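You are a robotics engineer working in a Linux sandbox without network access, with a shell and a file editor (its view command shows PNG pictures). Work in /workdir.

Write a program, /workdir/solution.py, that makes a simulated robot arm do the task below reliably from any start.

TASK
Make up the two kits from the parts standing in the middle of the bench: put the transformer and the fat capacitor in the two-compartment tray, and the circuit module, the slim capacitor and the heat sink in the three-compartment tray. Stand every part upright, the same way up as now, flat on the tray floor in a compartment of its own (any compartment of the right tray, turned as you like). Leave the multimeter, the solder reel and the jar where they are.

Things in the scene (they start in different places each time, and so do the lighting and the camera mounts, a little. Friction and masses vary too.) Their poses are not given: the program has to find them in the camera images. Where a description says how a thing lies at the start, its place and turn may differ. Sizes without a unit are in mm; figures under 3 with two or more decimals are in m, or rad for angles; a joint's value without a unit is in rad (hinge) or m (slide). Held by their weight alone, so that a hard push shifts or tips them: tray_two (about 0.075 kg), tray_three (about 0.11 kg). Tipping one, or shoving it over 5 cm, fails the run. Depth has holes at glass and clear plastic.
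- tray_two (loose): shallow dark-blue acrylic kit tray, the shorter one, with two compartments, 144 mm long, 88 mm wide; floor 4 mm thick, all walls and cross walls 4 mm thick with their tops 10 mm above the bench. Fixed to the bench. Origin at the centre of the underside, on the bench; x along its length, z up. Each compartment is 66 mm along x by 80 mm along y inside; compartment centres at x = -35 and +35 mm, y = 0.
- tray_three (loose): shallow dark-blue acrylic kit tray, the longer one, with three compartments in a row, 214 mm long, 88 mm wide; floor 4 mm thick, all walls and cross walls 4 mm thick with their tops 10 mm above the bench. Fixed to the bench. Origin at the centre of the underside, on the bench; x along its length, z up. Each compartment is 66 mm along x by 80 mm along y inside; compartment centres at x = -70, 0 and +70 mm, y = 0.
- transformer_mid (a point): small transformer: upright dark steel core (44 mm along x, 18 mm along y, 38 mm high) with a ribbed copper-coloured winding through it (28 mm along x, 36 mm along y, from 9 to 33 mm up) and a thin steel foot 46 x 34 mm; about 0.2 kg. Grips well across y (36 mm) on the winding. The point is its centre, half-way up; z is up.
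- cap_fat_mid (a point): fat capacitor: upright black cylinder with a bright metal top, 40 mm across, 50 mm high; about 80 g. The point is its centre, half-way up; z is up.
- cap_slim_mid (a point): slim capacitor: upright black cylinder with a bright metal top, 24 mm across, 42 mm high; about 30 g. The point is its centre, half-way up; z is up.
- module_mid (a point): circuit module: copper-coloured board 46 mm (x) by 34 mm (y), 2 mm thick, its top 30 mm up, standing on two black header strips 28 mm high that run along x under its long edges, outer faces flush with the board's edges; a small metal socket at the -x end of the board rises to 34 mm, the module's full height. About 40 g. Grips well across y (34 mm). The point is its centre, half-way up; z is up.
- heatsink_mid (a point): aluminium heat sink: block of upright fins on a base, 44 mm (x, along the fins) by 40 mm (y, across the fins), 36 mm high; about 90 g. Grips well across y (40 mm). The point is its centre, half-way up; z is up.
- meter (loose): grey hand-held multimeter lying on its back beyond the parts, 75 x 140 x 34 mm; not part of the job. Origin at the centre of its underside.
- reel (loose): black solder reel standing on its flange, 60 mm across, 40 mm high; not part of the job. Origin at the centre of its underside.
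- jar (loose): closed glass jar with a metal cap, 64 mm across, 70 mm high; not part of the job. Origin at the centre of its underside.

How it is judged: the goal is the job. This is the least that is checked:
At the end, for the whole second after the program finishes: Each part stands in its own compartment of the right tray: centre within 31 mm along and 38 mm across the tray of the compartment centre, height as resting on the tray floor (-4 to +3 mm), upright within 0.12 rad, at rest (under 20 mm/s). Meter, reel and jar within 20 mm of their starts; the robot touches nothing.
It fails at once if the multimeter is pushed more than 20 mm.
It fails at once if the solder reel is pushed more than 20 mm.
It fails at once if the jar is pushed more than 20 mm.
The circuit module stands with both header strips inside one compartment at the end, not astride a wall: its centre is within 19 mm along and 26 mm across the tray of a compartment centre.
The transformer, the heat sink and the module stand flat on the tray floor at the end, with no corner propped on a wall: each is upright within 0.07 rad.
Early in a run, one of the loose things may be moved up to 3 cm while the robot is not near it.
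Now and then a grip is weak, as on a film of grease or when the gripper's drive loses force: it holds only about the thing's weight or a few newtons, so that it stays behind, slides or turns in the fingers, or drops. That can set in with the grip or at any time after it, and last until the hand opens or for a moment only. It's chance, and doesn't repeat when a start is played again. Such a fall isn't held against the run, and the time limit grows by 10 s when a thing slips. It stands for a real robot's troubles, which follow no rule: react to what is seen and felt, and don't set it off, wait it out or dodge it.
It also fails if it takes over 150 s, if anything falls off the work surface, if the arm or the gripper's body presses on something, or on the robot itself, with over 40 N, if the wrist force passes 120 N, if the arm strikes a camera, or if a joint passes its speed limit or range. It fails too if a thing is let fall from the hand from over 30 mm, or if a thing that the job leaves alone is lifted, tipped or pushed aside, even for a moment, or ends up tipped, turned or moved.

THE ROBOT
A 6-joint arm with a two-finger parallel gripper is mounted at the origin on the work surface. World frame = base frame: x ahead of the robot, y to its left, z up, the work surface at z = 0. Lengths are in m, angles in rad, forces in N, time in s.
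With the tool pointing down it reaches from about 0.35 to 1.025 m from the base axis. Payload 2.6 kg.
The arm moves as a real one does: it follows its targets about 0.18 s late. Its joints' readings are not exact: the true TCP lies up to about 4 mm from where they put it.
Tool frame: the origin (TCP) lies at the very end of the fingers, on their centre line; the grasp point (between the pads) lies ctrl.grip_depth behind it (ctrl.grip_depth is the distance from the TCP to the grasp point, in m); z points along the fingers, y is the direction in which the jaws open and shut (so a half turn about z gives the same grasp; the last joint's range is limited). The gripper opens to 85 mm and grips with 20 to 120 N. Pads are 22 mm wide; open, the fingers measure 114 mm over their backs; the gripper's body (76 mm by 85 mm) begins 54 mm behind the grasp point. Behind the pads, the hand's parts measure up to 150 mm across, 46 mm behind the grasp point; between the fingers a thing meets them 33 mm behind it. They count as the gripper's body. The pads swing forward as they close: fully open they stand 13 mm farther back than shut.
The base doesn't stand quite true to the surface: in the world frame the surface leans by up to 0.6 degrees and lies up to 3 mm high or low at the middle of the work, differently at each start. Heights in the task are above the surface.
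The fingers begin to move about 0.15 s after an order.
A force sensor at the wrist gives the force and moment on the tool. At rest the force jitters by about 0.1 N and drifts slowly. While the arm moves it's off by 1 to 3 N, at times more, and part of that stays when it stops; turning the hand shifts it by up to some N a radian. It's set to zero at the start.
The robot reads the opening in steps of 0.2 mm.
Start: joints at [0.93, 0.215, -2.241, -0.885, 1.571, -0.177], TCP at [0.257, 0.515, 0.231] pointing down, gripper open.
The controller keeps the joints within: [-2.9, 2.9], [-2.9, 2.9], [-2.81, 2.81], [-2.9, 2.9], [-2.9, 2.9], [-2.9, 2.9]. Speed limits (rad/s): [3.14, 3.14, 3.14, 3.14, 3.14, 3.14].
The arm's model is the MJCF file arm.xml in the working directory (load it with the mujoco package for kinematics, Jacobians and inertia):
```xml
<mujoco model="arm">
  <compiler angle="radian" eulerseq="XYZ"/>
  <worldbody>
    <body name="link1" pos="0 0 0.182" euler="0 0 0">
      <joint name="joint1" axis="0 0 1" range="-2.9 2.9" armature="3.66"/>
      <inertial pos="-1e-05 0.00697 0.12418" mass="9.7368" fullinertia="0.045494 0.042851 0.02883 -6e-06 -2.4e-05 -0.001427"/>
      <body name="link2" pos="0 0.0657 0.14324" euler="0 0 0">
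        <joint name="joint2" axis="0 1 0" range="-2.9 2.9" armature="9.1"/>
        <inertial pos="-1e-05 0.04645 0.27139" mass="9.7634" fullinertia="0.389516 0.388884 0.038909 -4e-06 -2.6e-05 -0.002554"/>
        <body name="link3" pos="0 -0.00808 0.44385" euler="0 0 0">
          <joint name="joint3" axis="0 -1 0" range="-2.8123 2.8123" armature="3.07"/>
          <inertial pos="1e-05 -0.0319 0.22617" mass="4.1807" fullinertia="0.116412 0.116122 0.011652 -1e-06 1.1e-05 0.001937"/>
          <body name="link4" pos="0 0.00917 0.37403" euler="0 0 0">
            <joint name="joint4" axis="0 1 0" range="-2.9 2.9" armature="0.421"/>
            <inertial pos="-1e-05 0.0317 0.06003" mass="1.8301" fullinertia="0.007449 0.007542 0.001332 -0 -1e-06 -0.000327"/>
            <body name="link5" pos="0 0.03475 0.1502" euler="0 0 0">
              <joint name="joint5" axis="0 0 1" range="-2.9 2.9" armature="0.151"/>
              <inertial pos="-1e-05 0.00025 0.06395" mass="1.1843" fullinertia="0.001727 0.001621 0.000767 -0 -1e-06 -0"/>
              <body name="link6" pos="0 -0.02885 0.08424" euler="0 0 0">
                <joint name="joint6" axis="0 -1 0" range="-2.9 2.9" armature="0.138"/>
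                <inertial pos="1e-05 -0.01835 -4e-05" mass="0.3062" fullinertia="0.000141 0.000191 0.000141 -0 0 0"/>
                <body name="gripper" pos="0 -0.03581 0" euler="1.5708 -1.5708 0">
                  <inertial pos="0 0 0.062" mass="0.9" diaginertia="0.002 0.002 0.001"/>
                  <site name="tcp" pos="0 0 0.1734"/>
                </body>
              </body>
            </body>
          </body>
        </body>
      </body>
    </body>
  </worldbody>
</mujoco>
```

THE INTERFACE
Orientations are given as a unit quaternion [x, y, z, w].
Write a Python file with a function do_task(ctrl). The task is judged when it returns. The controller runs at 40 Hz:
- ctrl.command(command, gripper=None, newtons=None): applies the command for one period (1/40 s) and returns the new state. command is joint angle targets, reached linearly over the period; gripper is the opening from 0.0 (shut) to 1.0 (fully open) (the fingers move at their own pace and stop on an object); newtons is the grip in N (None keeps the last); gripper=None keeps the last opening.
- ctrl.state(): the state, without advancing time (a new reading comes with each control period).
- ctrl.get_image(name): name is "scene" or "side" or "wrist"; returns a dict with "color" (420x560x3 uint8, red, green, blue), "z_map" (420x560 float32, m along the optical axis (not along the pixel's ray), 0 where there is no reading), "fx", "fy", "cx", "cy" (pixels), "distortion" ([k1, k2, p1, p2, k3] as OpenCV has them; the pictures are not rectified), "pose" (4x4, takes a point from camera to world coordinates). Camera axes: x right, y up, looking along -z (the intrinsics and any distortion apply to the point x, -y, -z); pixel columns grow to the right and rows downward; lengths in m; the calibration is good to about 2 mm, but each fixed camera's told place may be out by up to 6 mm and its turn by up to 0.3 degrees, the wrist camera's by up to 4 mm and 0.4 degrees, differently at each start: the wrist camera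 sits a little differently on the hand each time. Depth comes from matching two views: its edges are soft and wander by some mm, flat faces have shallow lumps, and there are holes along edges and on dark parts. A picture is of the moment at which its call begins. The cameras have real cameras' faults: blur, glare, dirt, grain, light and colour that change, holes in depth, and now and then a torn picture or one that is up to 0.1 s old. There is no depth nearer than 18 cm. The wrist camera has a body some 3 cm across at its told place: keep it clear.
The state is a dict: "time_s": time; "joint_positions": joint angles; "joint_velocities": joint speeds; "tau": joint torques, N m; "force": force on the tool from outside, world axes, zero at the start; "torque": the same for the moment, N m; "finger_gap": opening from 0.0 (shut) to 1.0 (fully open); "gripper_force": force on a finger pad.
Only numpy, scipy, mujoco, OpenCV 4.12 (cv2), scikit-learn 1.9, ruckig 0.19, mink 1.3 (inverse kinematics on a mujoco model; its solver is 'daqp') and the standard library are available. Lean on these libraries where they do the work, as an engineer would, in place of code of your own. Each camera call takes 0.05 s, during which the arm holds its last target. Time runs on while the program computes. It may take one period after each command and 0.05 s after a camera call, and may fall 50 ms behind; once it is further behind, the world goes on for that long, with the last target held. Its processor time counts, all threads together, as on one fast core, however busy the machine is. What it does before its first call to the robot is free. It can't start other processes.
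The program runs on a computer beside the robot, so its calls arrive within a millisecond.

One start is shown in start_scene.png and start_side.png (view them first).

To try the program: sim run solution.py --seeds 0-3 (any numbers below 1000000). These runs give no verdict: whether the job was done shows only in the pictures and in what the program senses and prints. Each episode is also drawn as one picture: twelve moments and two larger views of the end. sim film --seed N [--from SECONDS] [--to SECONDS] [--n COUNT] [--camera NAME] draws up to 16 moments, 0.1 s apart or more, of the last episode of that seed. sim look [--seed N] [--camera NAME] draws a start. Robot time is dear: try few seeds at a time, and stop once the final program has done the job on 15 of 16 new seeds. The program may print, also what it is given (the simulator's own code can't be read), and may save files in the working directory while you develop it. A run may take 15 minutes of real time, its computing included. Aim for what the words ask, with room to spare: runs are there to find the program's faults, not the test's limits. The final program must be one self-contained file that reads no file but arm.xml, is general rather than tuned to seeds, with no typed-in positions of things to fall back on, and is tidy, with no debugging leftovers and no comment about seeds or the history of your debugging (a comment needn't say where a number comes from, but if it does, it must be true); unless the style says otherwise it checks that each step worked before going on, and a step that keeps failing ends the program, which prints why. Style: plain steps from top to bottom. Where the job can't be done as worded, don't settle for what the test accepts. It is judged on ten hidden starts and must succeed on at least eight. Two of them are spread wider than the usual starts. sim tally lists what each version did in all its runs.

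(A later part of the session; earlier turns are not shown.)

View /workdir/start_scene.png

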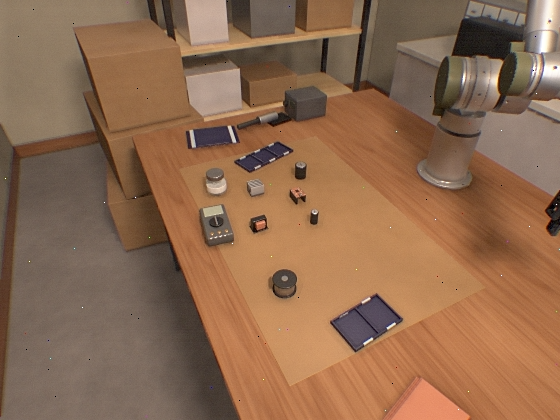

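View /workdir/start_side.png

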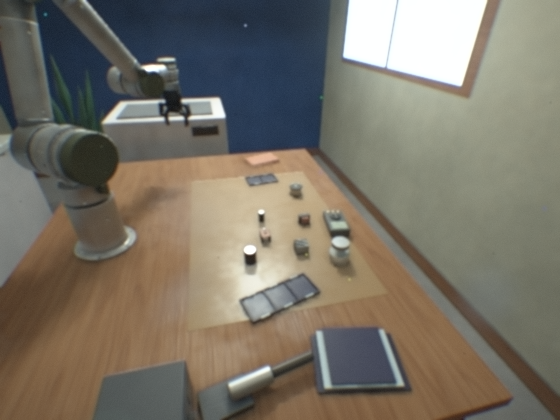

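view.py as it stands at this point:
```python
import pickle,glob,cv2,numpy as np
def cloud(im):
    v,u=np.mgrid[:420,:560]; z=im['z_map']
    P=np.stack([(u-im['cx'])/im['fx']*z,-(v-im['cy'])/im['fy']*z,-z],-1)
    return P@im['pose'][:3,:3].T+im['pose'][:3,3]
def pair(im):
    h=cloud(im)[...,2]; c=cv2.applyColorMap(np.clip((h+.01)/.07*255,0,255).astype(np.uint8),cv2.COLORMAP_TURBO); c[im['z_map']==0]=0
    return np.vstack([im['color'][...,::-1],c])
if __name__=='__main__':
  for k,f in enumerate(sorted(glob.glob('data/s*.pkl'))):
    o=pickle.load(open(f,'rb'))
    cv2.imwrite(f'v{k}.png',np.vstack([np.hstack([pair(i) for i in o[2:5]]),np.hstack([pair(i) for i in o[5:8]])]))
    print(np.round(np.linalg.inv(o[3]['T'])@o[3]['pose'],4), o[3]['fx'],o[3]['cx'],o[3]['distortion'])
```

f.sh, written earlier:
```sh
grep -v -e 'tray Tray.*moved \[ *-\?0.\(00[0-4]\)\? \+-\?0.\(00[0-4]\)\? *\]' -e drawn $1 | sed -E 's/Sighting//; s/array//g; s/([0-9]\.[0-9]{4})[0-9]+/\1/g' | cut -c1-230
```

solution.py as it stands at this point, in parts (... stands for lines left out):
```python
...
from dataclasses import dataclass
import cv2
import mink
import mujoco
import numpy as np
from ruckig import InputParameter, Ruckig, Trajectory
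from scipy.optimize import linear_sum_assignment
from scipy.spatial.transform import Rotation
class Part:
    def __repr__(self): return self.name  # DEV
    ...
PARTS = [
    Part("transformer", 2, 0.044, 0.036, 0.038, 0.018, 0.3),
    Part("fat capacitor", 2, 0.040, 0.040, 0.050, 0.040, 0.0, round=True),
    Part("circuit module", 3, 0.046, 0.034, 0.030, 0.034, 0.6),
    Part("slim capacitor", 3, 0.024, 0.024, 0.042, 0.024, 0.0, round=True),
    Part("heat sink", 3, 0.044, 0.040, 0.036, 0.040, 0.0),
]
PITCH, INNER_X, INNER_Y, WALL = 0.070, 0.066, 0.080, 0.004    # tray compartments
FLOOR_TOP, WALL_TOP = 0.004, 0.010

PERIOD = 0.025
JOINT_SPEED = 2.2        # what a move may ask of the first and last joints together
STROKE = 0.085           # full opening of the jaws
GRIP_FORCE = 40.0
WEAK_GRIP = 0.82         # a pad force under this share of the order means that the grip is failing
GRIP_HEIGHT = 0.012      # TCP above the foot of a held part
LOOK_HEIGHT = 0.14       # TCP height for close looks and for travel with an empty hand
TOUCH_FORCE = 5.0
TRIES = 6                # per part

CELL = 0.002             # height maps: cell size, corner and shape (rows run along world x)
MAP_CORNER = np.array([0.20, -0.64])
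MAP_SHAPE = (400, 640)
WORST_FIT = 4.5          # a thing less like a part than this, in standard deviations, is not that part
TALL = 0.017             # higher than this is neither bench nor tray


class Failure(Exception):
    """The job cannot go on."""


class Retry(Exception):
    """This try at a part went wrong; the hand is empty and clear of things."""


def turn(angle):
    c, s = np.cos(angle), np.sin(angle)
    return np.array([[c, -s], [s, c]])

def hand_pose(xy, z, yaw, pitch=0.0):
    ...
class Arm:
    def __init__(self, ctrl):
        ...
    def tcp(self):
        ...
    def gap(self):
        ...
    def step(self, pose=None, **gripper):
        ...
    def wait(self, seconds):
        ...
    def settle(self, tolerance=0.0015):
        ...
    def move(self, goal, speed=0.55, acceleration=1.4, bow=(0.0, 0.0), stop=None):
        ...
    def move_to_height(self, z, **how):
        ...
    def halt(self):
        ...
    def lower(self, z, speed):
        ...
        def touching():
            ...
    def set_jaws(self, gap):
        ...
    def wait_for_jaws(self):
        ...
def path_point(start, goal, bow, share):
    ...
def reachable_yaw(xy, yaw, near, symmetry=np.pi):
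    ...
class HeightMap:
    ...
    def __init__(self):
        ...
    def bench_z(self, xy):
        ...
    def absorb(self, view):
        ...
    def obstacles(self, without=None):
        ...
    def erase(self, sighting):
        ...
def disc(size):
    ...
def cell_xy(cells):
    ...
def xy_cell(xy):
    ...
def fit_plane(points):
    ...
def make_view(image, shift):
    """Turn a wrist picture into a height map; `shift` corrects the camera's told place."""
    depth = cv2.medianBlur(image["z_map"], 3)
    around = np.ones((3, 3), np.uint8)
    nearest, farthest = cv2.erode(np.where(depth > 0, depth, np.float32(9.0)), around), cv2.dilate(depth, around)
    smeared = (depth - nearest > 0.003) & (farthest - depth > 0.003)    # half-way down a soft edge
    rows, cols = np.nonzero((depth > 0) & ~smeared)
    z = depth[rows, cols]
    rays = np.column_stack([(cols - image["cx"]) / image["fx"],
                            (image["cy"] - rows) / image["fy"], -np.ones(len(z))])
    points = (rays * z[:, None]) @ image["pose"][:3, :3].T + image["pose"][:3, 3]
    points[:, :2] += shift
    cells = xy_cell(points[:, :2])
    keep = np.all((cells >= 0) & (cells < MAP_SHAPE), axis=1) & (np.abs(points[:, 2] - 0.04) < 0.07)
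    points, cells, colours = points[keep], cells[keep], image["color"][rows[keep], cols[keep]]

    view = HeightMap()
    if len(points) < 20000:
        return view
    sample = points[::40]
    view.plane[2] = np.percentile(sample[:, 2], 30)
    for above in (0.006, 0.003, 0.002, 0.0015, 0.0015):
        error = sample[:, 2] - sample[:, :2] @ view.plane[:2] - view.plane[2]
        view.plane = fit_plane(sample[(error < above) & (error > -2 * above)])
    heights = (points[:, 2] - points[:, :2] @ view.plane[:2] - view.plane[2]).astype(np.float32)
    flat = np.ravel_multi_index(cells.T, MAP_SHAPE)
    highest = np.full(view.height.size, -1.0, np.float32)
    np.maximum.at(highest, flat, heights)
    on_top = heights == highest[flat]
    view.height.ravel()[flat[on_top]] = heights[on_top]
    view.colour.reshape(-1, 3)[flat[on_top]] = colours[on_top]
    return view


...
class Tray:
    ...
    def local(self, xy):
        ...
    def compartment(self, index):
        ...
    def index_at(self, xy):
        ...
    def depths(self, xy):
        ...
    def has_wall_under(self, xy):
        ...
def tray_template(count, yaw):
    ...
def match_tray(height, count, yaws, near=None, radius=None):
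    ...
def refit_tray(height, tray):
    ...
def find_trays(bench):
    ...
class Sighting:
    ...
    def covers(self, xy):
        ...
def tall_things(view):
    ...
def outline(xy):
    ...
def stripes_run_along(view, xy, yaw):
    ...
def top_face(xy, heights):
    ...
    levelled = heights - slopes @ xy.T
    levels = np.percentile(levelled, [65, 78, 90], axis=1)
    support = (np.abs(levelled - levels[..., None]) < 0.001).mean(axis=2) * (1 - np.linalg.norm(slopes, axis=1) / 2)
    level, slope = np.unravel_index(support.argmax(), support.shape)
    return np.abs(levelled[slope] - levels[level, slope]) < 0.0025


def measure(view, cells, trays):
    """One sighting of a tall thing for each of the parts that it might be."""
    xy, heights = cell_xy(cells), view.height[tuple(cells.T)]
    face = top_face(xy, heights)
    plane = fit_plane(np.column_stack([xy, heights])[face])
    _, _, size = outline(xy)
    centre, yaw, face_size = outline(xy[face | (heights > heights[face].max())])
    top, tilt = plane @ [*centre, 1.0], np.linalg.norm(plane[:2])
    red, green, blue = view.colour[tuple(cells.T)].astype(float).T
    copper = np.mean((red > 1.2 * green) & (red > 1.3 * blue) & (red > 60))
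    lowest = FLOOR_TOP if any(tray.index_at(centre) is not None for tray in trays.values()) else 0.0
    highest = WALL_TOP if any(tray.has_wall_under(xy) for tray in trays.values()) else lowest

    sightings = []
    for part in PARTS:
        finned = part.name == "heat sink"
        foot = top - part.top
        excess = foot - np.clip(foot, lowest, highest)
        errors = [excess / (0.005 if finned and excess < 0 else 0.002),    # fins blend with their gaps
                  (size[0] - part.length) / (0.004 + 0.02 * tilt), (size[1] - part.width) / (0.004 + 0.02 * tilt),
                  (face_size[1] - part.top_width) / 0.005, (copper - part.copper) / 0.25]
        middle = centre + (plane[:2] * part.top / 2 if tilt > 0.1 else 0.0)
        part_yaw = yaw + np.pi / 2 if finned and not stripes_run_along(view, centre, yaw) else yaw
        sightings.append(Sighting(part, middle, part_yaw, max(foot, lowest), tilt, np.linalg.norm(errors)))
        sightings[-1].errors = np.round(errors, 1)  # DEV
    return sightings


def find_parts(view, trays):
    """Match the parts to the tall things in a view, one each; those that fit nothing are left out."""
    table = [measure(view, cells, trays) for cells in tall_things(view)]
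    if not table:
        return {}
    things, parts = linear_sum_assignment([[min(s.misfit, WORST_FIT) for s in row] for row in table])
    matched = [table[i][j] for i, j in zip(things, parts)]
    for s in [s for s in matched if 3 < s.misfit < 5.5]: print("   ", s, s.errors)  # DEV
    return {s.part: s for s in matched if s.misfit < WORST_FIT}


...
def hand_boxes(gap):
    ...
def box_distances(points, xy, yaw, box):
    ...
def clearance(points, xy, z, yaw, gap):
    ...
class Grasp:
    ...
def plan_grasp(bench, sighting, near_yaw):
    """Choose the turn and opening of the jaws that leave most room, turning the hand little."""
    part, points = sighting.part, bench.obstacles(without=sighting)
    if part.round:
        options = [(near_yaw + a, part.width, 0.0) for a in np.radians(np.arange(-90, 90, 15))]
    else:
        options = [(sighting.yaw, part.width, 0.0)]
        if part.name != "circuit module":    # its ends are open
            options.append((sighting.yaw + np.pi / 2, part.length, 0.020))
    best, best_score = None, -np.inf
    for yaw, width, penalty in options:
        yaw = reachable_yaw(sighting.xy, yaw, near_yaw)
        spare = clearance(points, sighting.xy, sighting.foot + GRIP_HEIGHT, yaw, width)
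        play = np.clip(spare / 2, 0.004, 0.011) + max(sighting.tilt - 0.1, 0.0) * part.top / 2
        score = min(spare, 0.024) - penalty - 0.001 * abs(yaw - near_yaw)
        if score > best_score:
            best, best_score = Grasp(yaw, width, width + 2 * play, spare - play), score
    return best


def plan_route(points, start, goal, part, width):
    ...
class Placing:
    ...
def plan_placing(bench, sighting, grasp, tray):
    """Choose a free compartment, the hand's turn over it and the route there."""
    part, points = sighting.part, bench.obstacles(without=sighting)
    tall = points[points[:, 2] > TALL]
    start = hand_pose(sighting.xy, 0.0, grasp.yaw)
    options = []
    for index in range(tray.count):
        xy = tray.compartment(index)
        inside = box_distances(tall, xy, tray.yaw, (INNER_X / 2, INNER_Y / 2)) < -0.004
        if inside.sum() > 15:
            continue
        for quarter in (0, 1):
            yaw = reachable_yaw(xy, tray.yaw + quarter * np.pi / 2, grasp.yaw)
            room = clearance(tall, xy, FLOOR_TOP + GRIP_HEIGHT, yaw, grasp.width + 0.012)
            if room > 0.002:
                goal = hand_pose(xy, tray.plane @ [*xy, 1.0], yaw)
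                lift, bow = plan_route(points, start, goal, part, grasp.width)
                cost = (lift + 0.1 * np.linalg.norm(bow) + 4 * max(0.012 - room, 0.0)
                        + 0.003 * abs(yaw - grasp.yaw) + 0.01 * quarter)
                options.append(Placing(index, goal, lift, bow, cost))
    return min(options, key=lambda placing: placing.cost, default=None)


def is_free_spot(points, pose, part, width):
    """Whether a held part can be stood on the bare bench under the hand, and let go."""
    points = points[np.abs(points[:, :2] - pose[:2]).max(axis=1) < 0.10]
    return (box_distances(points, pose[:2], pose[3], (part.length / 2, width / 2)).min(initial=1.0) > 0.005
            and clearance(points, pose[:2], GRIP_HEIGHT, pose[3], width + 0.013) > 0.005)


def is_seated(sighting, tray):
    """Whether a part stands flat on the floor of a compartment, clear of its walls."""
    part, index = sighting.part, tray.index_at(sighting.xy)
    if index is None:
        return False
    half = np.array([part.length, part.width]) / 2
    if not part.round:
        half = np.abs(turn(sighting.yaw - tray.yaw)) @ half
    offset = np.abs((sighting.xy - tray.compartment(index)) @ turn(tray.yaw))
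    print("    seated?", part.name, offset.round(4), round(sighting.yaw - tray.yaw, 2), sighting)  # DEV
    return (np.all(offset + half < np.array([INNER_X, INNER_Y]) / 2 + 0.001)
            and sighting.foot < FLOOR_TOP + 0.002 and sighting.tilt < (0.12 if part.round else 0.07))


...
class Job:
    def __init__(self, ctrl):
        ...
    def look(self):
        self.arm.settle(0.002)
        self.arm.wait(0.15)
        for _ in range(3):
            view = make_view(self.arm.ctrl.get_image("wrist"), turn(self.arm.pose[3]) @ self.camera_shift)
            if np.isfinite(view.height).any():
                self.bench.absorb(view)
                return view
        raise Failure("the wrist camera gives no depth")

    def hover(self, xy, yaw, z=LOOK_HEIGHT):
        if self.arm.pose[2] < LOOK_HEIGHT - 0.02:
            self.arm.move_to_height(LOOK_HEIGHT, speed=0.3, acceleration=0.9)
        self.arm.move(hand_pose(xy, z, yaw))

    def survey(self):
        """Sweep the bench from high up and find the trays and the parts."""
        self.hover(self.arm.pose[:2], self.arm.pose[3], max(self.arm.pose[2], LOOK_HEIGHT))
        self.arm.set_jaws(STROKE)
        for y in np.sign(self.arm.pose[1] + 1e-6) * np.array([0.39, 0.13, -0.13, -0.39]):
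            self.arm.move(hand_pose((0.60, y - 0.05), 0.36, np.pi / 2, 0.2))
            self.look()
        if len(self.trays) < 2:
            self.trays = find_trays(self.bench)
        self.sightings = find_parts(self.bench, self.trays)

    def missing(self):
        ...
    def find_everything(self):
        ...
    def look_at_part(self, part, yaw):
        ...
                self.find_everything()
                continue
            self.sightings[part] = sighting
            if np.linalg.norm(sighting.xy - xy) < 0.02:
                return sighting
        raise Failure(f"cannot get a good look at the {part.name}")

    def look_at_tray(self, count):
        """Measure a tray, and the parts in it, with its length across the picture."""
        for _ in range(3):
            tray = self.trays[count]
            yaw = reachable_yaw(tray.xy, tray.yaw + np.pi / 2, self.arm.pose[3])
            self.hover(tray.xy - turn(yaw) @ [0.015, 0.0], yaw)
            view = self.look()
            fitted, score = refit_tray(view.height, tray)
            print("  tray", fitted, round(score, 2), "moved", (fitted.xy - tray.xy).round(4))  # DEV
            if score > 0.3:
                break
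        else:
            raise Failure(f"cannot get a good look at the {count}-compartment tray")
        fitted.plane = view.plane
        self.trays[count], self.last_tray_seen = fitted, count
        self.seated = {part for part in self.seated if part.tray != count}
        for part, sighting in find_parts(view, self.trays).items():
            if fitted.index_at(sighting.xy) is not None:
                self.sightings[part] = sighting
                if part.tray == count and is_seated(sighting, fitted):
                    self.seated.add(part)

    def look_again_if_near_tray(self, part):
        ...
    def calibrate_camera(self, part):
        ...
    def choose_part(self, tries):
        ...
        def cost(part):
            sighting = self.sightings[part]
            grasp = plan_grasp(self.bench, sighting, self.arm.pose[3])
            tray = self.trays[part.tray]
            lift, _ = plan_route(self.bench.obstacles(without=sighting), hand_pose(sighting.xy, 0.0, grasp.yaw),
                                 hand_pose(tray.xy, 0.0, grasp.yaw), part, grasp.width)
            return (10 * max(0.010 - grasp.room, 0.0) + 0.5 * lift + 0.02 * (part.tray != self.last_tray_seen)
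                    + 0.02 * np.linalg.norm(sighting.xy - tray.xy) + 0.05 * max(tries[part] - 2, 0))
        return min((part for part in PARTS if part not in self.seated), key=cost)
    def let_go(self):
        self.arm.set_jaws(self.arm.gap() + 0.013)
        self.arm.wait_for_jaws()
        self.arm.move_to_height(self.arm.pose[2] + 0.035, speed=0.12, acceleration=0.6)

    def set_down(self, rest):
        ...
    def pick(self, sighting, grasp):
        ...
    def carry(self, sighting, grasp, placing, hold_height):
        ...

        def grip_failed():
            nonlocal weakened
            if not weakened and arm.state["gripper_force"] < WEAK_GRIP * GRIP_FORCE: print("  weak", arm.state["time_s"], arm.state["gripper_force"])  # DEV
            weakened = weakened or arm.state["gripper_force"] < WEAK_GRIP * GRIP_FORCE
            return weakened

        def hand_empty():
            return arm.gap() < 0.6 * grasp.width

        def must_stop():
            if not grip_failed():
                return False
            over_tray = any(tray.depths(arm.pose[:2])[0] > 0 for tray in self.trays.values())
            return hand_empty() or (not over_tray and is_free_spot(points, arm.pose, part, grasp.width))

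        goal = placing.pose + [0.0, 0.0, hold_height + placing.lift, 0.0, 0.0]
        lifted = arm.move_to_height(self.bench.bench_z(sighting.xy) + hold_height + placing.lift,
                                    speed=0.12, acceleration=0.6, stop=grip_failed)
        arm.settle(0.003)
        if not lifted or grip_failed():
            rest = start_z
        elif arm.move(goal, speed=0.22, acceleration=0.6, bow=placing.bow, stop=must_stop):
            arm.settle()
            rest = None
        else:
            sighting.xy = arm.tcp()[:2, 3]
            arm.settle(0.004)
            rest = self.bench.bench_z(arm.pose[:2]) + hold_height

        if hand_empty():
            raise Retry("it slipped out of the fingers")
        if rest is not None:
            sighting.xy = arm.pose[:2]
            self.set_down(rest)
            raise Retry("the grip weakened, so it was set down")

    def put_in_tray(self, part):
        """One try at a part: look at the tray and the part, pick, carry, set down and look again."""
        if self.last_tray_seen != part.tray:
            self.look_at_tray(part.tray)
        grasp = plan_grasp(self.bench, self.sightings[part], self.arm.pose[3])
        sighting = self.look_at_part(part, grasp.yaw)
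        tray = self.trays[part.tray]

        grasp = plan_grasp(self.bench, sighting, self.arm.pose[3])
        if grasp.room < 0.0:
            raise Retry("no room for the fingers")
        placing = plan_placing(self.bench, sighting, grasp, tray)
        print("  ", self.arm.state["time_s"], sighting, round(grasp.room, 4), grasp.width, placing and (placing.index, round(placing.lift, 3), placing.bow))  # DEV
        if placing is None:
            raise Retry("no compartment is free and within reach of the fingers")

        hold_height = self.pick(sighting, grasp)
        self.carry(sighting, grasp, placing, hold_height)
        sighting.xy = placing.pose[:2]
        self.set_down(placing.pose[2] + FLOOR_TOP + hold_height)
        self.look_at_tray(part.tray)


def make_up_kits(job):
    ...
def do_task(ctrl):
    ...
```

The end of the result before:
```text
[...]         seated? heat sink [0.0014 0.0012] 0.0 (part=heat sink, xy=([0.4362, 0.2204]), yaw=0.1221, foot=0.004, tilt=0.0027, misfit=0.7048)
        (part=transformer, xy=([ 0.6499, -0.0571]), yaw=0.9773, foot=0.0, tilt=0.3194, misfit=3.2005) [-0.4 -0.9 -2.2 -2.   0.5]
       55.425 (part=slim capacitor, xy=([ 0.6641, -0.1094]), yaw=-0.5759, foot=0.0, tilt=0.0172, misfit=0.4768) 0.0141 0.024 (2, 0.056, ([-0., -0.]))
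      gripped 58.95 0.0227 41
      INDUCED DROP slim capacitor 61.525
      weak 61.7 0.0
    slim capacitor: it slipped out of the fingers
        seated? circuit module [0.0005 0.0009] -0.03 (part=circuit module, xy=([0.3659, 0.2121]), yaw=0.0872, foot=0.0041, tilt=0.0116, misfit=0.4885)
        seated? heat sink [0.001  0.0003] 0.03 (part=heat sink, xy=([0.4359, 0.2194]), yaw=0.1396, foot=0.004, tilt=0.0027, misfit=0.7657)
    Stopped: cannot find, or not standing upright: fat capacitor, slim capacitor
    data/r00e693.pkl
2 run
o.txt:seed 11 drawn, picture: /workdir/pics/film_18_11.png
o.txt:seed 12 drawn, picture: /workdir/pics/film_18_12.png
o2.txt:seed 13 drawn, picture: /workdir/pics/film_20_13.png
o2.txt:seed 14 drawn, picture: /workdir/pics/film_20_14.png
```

```bash
cd /workdir; cat > last.py <<'E'
import pickle,sys,cv2,numpy as np
from view import pair
rows=[]
for f,ts in [('r07efb8',(78,)),('ra6fcc8',(50,63)),('r00e693',(51,64))]:
    log,ims=pickle.load(open(f'data/{f}.pkl','rb')); print([round(t,1) for t,_,_ in ims])
    for t in ts: rows.append(pair(min(ims,key=lambda i:abs(i[0]-t))[2]))
rows.append(rows[0]*0)
cv2.imwrite('m.png',np.vstack([np.hstack(rows[:3]),np.hstack(rows[3:])]))
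E
python last.py
```

View /workdir/m.png

```text
[1.9, 3.2, 4.7, 6.2, 9.4, 11.8, 13.4, 14.7, 24.8, 26.8, 35.0, 37.0, 39.3, 40.7, 42.2, 43.6, 46.1, 55.9, 57.9, 66.7, 68.9, 70.3, 78.3, 81.7, 83.2, 84.9, 86.3, 89.8, 92.7, 94.3, 95.9, 97.3, 100.7, 103.7, 105.2, 106.8, 108.3]
[1.9, 3.3, 4.8, 6.2, 9.9, 12.3, 14.2, 15.4, 25.4, 27.5, 29.1, 29.9, 39.9, 41.7, 50.2, 52.3, 54.2, 63.2, 64.7, 68.4, 70.0, 71.6, 73.0, 74.7, 76.1, 77.6, 79.0]
[1.9, 3.3, 4.8, 6.2, 9.4, 11.7, 13.5, 15.3, 24.9, 26.9, 37.7, 40.8, 42.5, 51.2, 53.2, 55.4, 64.5, 65.8, 67.6, 69.1, 70.6, 72.0, 73.7, 75.2, 76.9, 78.3]
```

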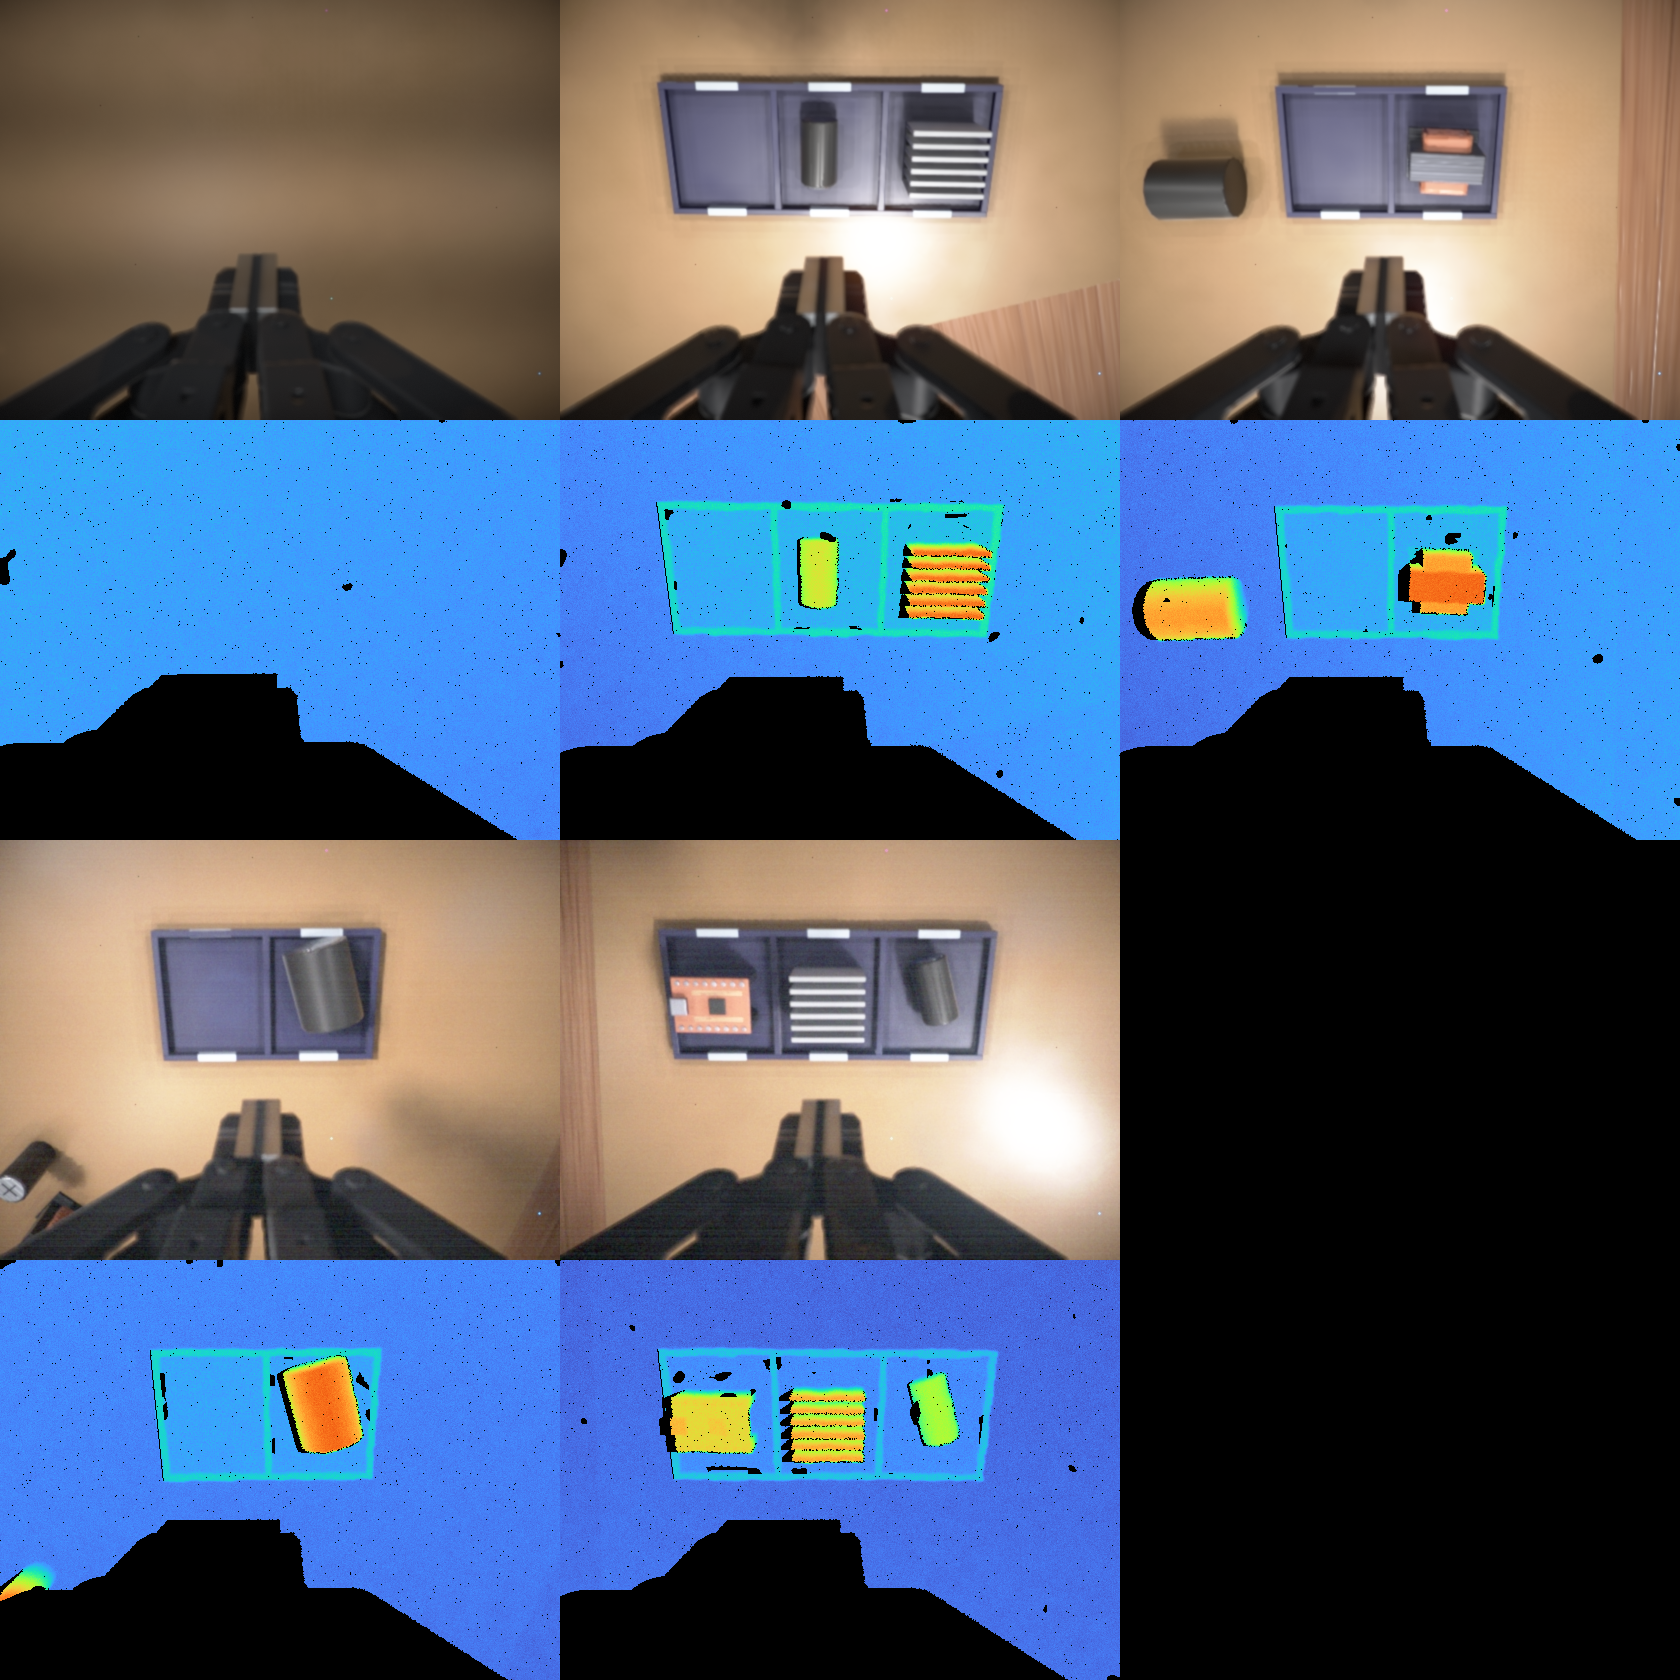

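```bash
cd /workdir; python - <<'E'
s=open('solution.py').read()
def rep(a,b):
    global s
    assert s.count(a)==1,a
    s=s.replace(a,b)
def span(a,b,new):
    global s
    i=s.index(a); j=s.index(b,i); s=s[:i]+new+s[j:]
span("    rays = np.column_stack","    points = (rays",'''    lens = np.array([[image["fx"], 0, image["cx"]], [0, image["fy"], image["cy"]], [0, 0, 1]])
    ideal = cv2.undistortPoints(np.column_stack([cols, rows]).astype(np.float32), lens, image["distortion"])
    rays = np.column_stack([ideal[:, 0, 0], -ideal[:, 0, 1], -np.ones(len(z))])
''')
rep('''    z = depth[rows, cols]
''','''    if len(rows) < 30000:
        return None
    z = depth[rows, cols]
''')
rep("""    if len(points) < 20000:
        return view
""","")
rep('''`shift` corrects the camera's told place."""''','''None if it has too little depth.

    `shift` corrects the camera's told place."""''')
rep("if np.isfinite(view.height).any():","if view is not None:")
rep("disc(9))","disc(5))")
span("def find_parts(view","    if not table",'''def find_parts(view, trays, parts):
    """Match parts to the tall things in a view, one each; those that fit nothing are left out."""
    table = [measure(view, cells, trays, parts) for cells in tall_things(view)]
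''')
rep("    if not table:\n","    if not table or not parts:\n")
rep("    things, parts = linear_sum","    rows, cols = linear_sum")
rep("zip(things, parts)]","zip(rows, cols)]")
rep("def measure(view, cells, trays):","def measure(view, cells, trays, parts):")
rep("    for part in PARTS:\n        finned","    for part in parts:\n        finned")
rep("""        options = [(sighting.yaw, part.width, 0.0)]
        if part.name != "circuit module":    # its ends are open
            options.append((sighting.yaw + np.pi / 2, part.length, 0.020))
""","""        options = [(sighting.yaw, part.width, 0.0), (sighting.yaw + np.pi / 2, part.length, 0.018)]
""")
rep('''"""Choose the turn and opening of the jaws that leave most room, turning the hand little."""''',
'''"""Choose the turn and opening of the jaws that leave most room, turning the hand little.

    A block is gripped end to end only if its sides are hemmed in."""''')
rep("""sighting.foot < FLOOR_TOP + 0.002 and sighting.tilt < (0.12 if part.round else 0.07))""","""sighting.foot < FLOOR_TOP + 0.002 and sighting.tilt < (0.12 if part.round else 0.07)
            and sighting.misfit < 2.5)""")
span("    def survey(self):","    def look_at_tray",'''    def survey(self, offset):
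        """Sweep the bench from high up, with the camera looking nearly straight down."""
        self.hover(self.arm.pose[:2], self.arm.pose[3], max(self.arm.pose[2], LOOK_HEIGHT))
        self.arm.set_jaws(STROKE)
        for y in np.copysign(1.0, self.arm.pose[1]) * np.array([0.39, 0.13, -0.13, -0.39]):
            self.arm.move(hand_pose((0.60 + offset / 2, y - 0.05 + offset), 0.36, np.pi / 2, 0.2))
            self.look()

    def find_everything(self):
        for offset in (0.0, -0.06):
            self.survey(offset)
            if len(self.trays) < 2:
                self.trays = find_trays(self.bench)
            self.sightings = find_parts(self.bench, self.trays, PARTS)
            missing = ([f"{count}-compartment tray" for count in (2, 3) if count not in self.trays]
                       + [part.name for part in PARTS if part not in self.sightings])
            if not missing:
                return
        raise Failure("not found, or not standing upright: " + ", ".join(missing))

    def parts_near(self, xy, radius):
        return [part for part in PARTS if np.linalg.norm(self.sightings[part].xy - xy) < radius]

    def look_at_part(self, part, yaw):
        """Measure a part from straight above, following it if it is not where it was."""
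        for attempt in range(4):
            xy = self.sightings[part].xy
            self.hover(xy, reachable_yaw(xy, yaw, yaw))
            sighting = find_parts(self.look(), self.trays, self.parts_near(xy, 0.2)).get(part)
            if sighting is not None:
                self.sightings[part] = sighting
                if np.linalg.norm(sighting.xy - xy) < 0.02:
                    return sighting
            elif attempt == 1:
                self.find_everything()
        raise Failure(f"the {part.name} cannot be made out from above; it may have fallen over")

''')
rep("find_parts(view, self.trays).items():","find_parts(view, self.trays, self.parts_near(fitted.xy, 0.17)).items():")
rep("self.arm.gap() + 0.013)","self.arm.gap() + RELEASE)")
rep("width + 0.013) > 0.005","width + RELEASE) > 0.005")
rep("grasp.width + 0.012)","grasp.width + RELEASE)")
rep("GRIP_HEIGHT = 0.012 ","RELEASE = 0.012          # how much the jaws open to let go\nGRIP_HEIGHT = 0.012 ")
span("        def hand_empty():","    def put_in_tray",'''        def must_stop():
            if not grip_failed():
                return False
            escaping = arm.gap() < grasp.width - 0.006
            over_tray = any(tray.depths(arm.pose[:2])[0] > 0 for tray in self.trays.values())
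            return escaping or (not over_tray and is_free_spot(points, arm.pose, part, grasp.width))

        goal = placing.pose + [0.0, 0.0, hold_height + placing.lift, 0.0, 0.0]
        arm.move_to_height(self.bench.bench_z(sighting.xy) + hold_height + placing.lift,
                           speed=0.12, acceleration=0.6, stop=grip_failed)
        arm.settle(0.003)
        arrived, rest = False, start_z
        if not grip_failed():
            arrived = arm.move(goal, speed=0.22, acceleration=0.6, bow=placing.bow, stop=must_stop)
            rest = self.bench.bench_z(arm.pose[:2]) + hold_height
            sighting.xy = arm.tcp()[:2, 3]
            arm.settle(0.0015 if arrived else 0.004)

        if arm.gap() < grasp.width - 0.006:
            arm.wait_for_jaws()
        if arm.gap() < 0.003:
            arm.move_to_height(LOOK_HEIGHT, speed=0.2, acceleration=0.8)
            arm.set_jaws(grasp.opening)
            raise Retry("it slipped out of the fingers")
        sighting.xy = arm.pose[:2]
        if not arrived:
            self.set_down(rest)
            raise Retry("the grip weakened, so it was set down")

''')
rep("""        tray = self.trays[part.tray]

        grasp = plan""","""        tray = self.trays[part.tray]
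        if is_seated(sighting, tray):
            self.seated.add(part)
            return

        grasp = plan""")
rep("        sighting.xy = placing.pose[:2]\n","")
rep("the hand is empty and clear of things.","the hand is empty.")
open('solution.py','w').write(s)
E
sed -i 's/pickle.dump((r.log,r.ims)/pickle.dump((r.log,r.ims[-30:])/' wrap.txt; rm data/r*.pkl
(cat solution.py drop.txt wrap.txt; echo 'DROP=("heat sink","circuit module"); DROP_AT=-0.035') > dev.py; sim run dev.py --seeds 11 > o.txt; sh f.sh o.txt | grep -v seated.
(sed 's/part.length, 0.018)/part.length, -0.018)/' solution.py; cat wrap.txt) > dev.py; sim run dev.py --seeds 15 > o2.txt; sh f.sh o2.txt; grep drawn o.txt o2.txt
```

```text
seed 11: ran (144.82 s, 4.12 s of it while the program computed)
  peaks (forces smoothed over 0.04 s; joint_speed as a share of its limit): {'wrist_N': 12.45, 'joint_speed': 0.7}
  printed:
    tray 3 Tray(count=3, xy=([ 0.507, -0.271]), yaw=-0.2268, plane=None) 0.7330
    tray 2 Tray(count=2, xy=([0.507, 0.287]), yaw=-0.2879, plane=None) 0.7457
    shift [0.0031 0.0012]
       15.65 (part=fat capacitor, xy=([0.4513, 0.0747]), yaw=1.3788, foot=0.0001, tilt=0.0084, misfit=0.9505) 0.019 0.04 (0, 0.028, ([-0.,  0.]))
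      gripped 18.5333 0.0389 41
      placed 22.5083 True -0.0004 0.0389 41
    fat capacitor: in its tray
       29.95 (part=circuit module, xy=([ 0.6585, -0.0893]), yaw=0.5061, foot=9.6858e-05, tilt=0.0024, misfit=0.6240) 0.019 0.034 (0, 0.028, ([ 0., -0.]))
      gripped 32.6167 0.0329 44
      INDUCED DROP circuit module 34.4667
      weak 34.6417 0.0
    circuit module: it slipped out of the fingers
       39.9667 (part=slim capacitor, xy=([0.671 , 0.0779]), yaw=-1.5707, foot=6.9693e-05, tilt=0.0225, misfit=0.6525) 0.019 0.024 (2, 0.028, ([ 0., -0.]))
      gripped 42.7167 0.0227 41
      placed 47.1417 True 0.0 0.0227 41
    slim capacitor: in its tray
        (part=transformer, xy=([ 0.4816, -0.2244]), yaw=1.1693, foot=0.0, tilt=0.4275, misfit=3.8892) [-2.3 -1.1 -1.7 -0.9  2.2]
       53.1083 (part=heat sink, xy=([0.5631, 0.0115]), yaw=0.4712, foot=0.0, tilt=0.0117, misfit=0.7101) 0.019 0.04 (1, 0.053, ([ 0.0391, -0.0083]))
      gripped 55.8667 0.0392 43
      INDUCED DROP heat sink 58.3417
      weak 58.5167 0.0
    heat sink: it slipped out of the fingers
       63.3917 (part=heat sink, xy=([ 0.5022, -0.2918]), yaw=-0.1396, foot=0.0078, tilt=0.0015, misfit=2.2649) 0.0087 0.04 (1, 0.028, ([-0.,  0.]))
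      gripped 66.6333 0.0351 41
      weak 66.7833 21.5838
      placed 67.4083 False -0.0014 0.0356 14
    heat sink: the grip weakened, so it was set down
       72.5833 (part=heat sink, xy=([ 0.5019, -0.2907]), yaw=-0.1396, foot=0.0078, tilt=0.0021, misfit=2.2905) 0.0082 0.04 (1, 0.028, ([-0.,  0.]))
      gripped 75.8083 0.0351 42
      placed 78.1583 True 0.0038 0.0351 42
        (part=transformer, xy=([ 0.7003, -0.2042]), yaw=-1.5707, foot=0.0, tilt=0.2533, misfit=3.1000) [-0.2 -1.4 -2.5 -0.9  0.6]
       85.625 (part=transformer, xy=([ 0.4657, -0.1155]), yaw=1.4486, foot=0.0, tilt=0.0100, misfit=0.7617) 0.019 0.036 (1, 0.028, ([-0.,  0.]))
      gripped 88.5667 0.0351 43
      placed 93.0667 True 0.0 0.0351 43
    transformer: in its tray
       100.5667 (part=heat sink, xy=([ 0.5041, -0.2726]), yaw=-0.1919, foot=0.0078, tilt=0.0008, misfit=2.3307) 0.005 0.04 (1, 0.028, ([ 0., -0.]))
      gripped 103.5917 0.0351 42
      placed 105.5417 True 0.0038 0.0351 42
       111.0 (part=heat sink, xy=([ 0.5035, -0.2726]), yaw=-0.1919, foot=0.0078, tilt=0.0039, misfit=2.2818) 0.0044 0.04 (1, 0.028, ([-0., -0.]))
      gripped 114.1 0.0351 42
      placed 116.175 True 0.0038 0.0351 42
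       121.5083 (part=heat sink, xy=([ 0.5042, -0.2706]), yaw=-0.2268, foot=0.0078, tilt=0.0030, misfit=2.3280) 0.0049 0.04 (1, 0.028, ([ 0., -0.]))
      gripped 124.6583 0.0351 43
      placed 126.7333 True 0.0038 0.0351 43
       132.6 (part=circuit module, xy=([ 0.4703, -0.2151]), yaw=-0.5410, foot=0.0044, tilt=0.3693, misfit=0.6400) 0.0057 0.034 (0, 0.028, ([ 0., -0.]))
      gripped 137.0 0.0377 37
      placed 139.725 True 0.0034 0.0377 38
    circuit module: in its tray
    Stopped: the heat sink is not in its tray after 6 tries
    data/ra12e7f.pkl
1 run
seed 15: ran (92.59 s, 3.87 s of it while the program computed)
  peaks (forces smoothed over 0.04 s; joint_speed as a share of its limit): {'wrist_N': 10.08, 'joint_speed': 0.7}
  printed:
    tray 3 Tray(count=3, xy=([ 0.445, -0.423]), yaw=-0.1047, plane=None) 0.7746
    tray 2 Tray(count=2, xy=([0.429, 0.335]), yaw=-0.2705, plane=None) 0.7341
    shift [-0.0004 -0.0048]
      tray Tray(count=3, xy=([ 0.451, -0.421]), yaw=-0.1047, plane=None) 0.78 moved [0.006 0.002]
        (part=slim capacitor, xy=([0.6626, 0.0302]), yaw=-0.4712, foot=1.5262e-06, tilt=0.0634, misfit=3.7879) [ 0.  -0.2 -2.6 -2.7  0. ]
       16.4083 (part=circuit module, xy=([ 0.5121, -0.0898]), yaw=-0.3839, foot=0.0001, tilt=0.0035, misfit=0.7618) 0.019 0.046 (0, 0.028, ([ 0., -0.]))
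      gripped 19.0917 0.0443 41
      placed 23.3167 True 0.0003 0.0443 41
        seated? circuit module [0.0007 0.0014] 1.57 (part=circuit module, xy=([ 0.3808, -0.4122]), yaw=1.4660, foot=0.0044, tilt=0.0128, misfit=2.0198)
    circuit module: in its tray
        (part=fat capacitor, xy=([0.5973, 0.0627]), yaw=-0.6457, foot=0.0, tilt=0.0266, misfit=5.0925) [-0.1 -0.2 -3.7 -3.5  0. ]
        (part=transformer, xy=([ 0.6075, -0.0087]), yaw=1.4486, foot=0.0, tilt=0.1433, misfit=3.9532) [-0.4 -1.4 -3.4 -1.4  0.3]
       29.5 (part=slim capacitor, xy=([0.6666, 0.0358]), yaw=-1.0995, foot=0.0, tilt=0.0414, misfit=0.5616) 0.019 0.024 (1, 0.028, ([ 0.0362, -0.0171]))
      gripped 32.2333 0.0225 42
      placed 37.4833 True 0.0004 0.0225 42
        seated? circuit module [0.0011 0.0014] 1.59 (part=circuit module, xy=([ 0.3805, -0.4122]), yaw=1.4835, foot=0.0044, tilt=0.0029, misfit=2.1990)
        seated? slim capacitor [0. 0.] 0.1 (part=slim capacitor, xy=([ 0.451, -0.421]), yaw=0.0, foot=0.0042, tilt=0.0092, misfit=0.6358)
    slim capacitor: in its tray
      tray Tray(count=2, xy=([0.437, 0.337]), yaw=-0.2879, plane=None) 0.77 moved [0.008 0.002]
       45.2417 (part=fat capacitor, xy=([0.5915, 0.0565]), yaw=-0.1396, foot=0.0, tilt=0.0065, misfit=0.9339) 0.0107 0.04 (1, 0.028, ([0.0365, 0.0163]))
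      gripped 48.0917 0.0389 40
      placed 52.4167 True 0.0001 0.0389 41
        seated? fat capacitor [0.0009 0.0002] -0.6 (part=fat capacitor, xy=([0.4714, 0.327 ]), yaw=-0.8901, foot=0.0040, tilt=0.0087, misfit=0.9196)
    fat capacitor: in its tray
       57.6667 (part=transformer, xy=([0.5933, 0.0007]), yaw=-0.5585, foot=0.0, tilt=0.0204, misfit=0.7075) 0.019 0.044 (0, 0.054, ([-0.0701, -0.0385]))
      gripped 60.4417 0.0431 43
      weak 60.5917 17.8361
      placed 61.1667 False -0.0014 0.0438 5
    transformer: the grip weakened, so it was set down
       63.4917 (part=transformer, xy=([0.5918, 0.0009]), yaw=-0.5410, foot=0.0, tilt=0.0140, misfit=0.9316) 0.019 0.044 (0, 0.054, ([-0.0703, -0.0382]))
      gripped 66.2167 0.0431 43
      placed 71.9167 True 0.0003 0.0431 44
        seated? transformer [0.0004 0.0013] 1.6 (part=transformer, xy=([0.4035, 0.3483]), yaw=1.3089, foot=0.004, tilt=0.0050, misfit=1.5498)
        seated? fat capacitor [0.0004 0.0001] 0.29 (part=fat capacitor, xy=([0.471, 0.327]), yaw=0.0, foot=0.0041, tilt=0.0074, misfit=0.7942)
    transformer: in its tray
        seated? circuit module [0.0011 0.0014] 1.59 (part=circuit module, xy=([ 0.3805, -0.4122]), yaw=1.4835, foot=0.0044, tilt=0.0017, misfit=2.1097)
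        seated? slim capacitor [0.001  0.0001] 0.1 (part=slim capacitor, xy=([ 0.45 , -0.421]), yaw=0.0, foot=0.0042, tilt=0.0044, misfit=0.6495)
       79.875 (part=heat sink, xy=([0.5055, 0.0996]), yaw=-0.5235, foot=0.0, tilt=0.0106, misfit=0.5869) 0.019 0.044 (2, 0.028, ([0., 0.]))
      gripped 82.45 0.0431 42
      placed 87.625 True 0.0006 0.0431 42
        seated? circuit module [0.0011 0.0012] 1.62 (part=circuit module, xy=([ 0.3804, -0.4123]), yaw=1.5184, foot=0.0043, tilt=0.0082, misfit=2.2783)
        seated? slim capacitor [0.001  0.0001] 0.1 (part=slim capacitor, xy=([ 0.45 , -0.421]), yaw=0.0, foot=0.0042, tilt=0.0137, misfit=0.5627)
        seated? heat sink [0.0011 0.0002] 1.55 (part=heat sink, xy=([ 0.5217, -0.4283]), yaw=1.4486, foot=0.0040, tilt=0.0096, misfit=0.5233)
    heat sink: in its tray
    Both kits are made up.
    data/r9af839.pkl
1 run
o.txt:seed 11 drawn, picture: /workdir/pics/film_21_11.png
o2.txt:seed 15 drawn, picture: /workdir/pics/film_22_15.png
```

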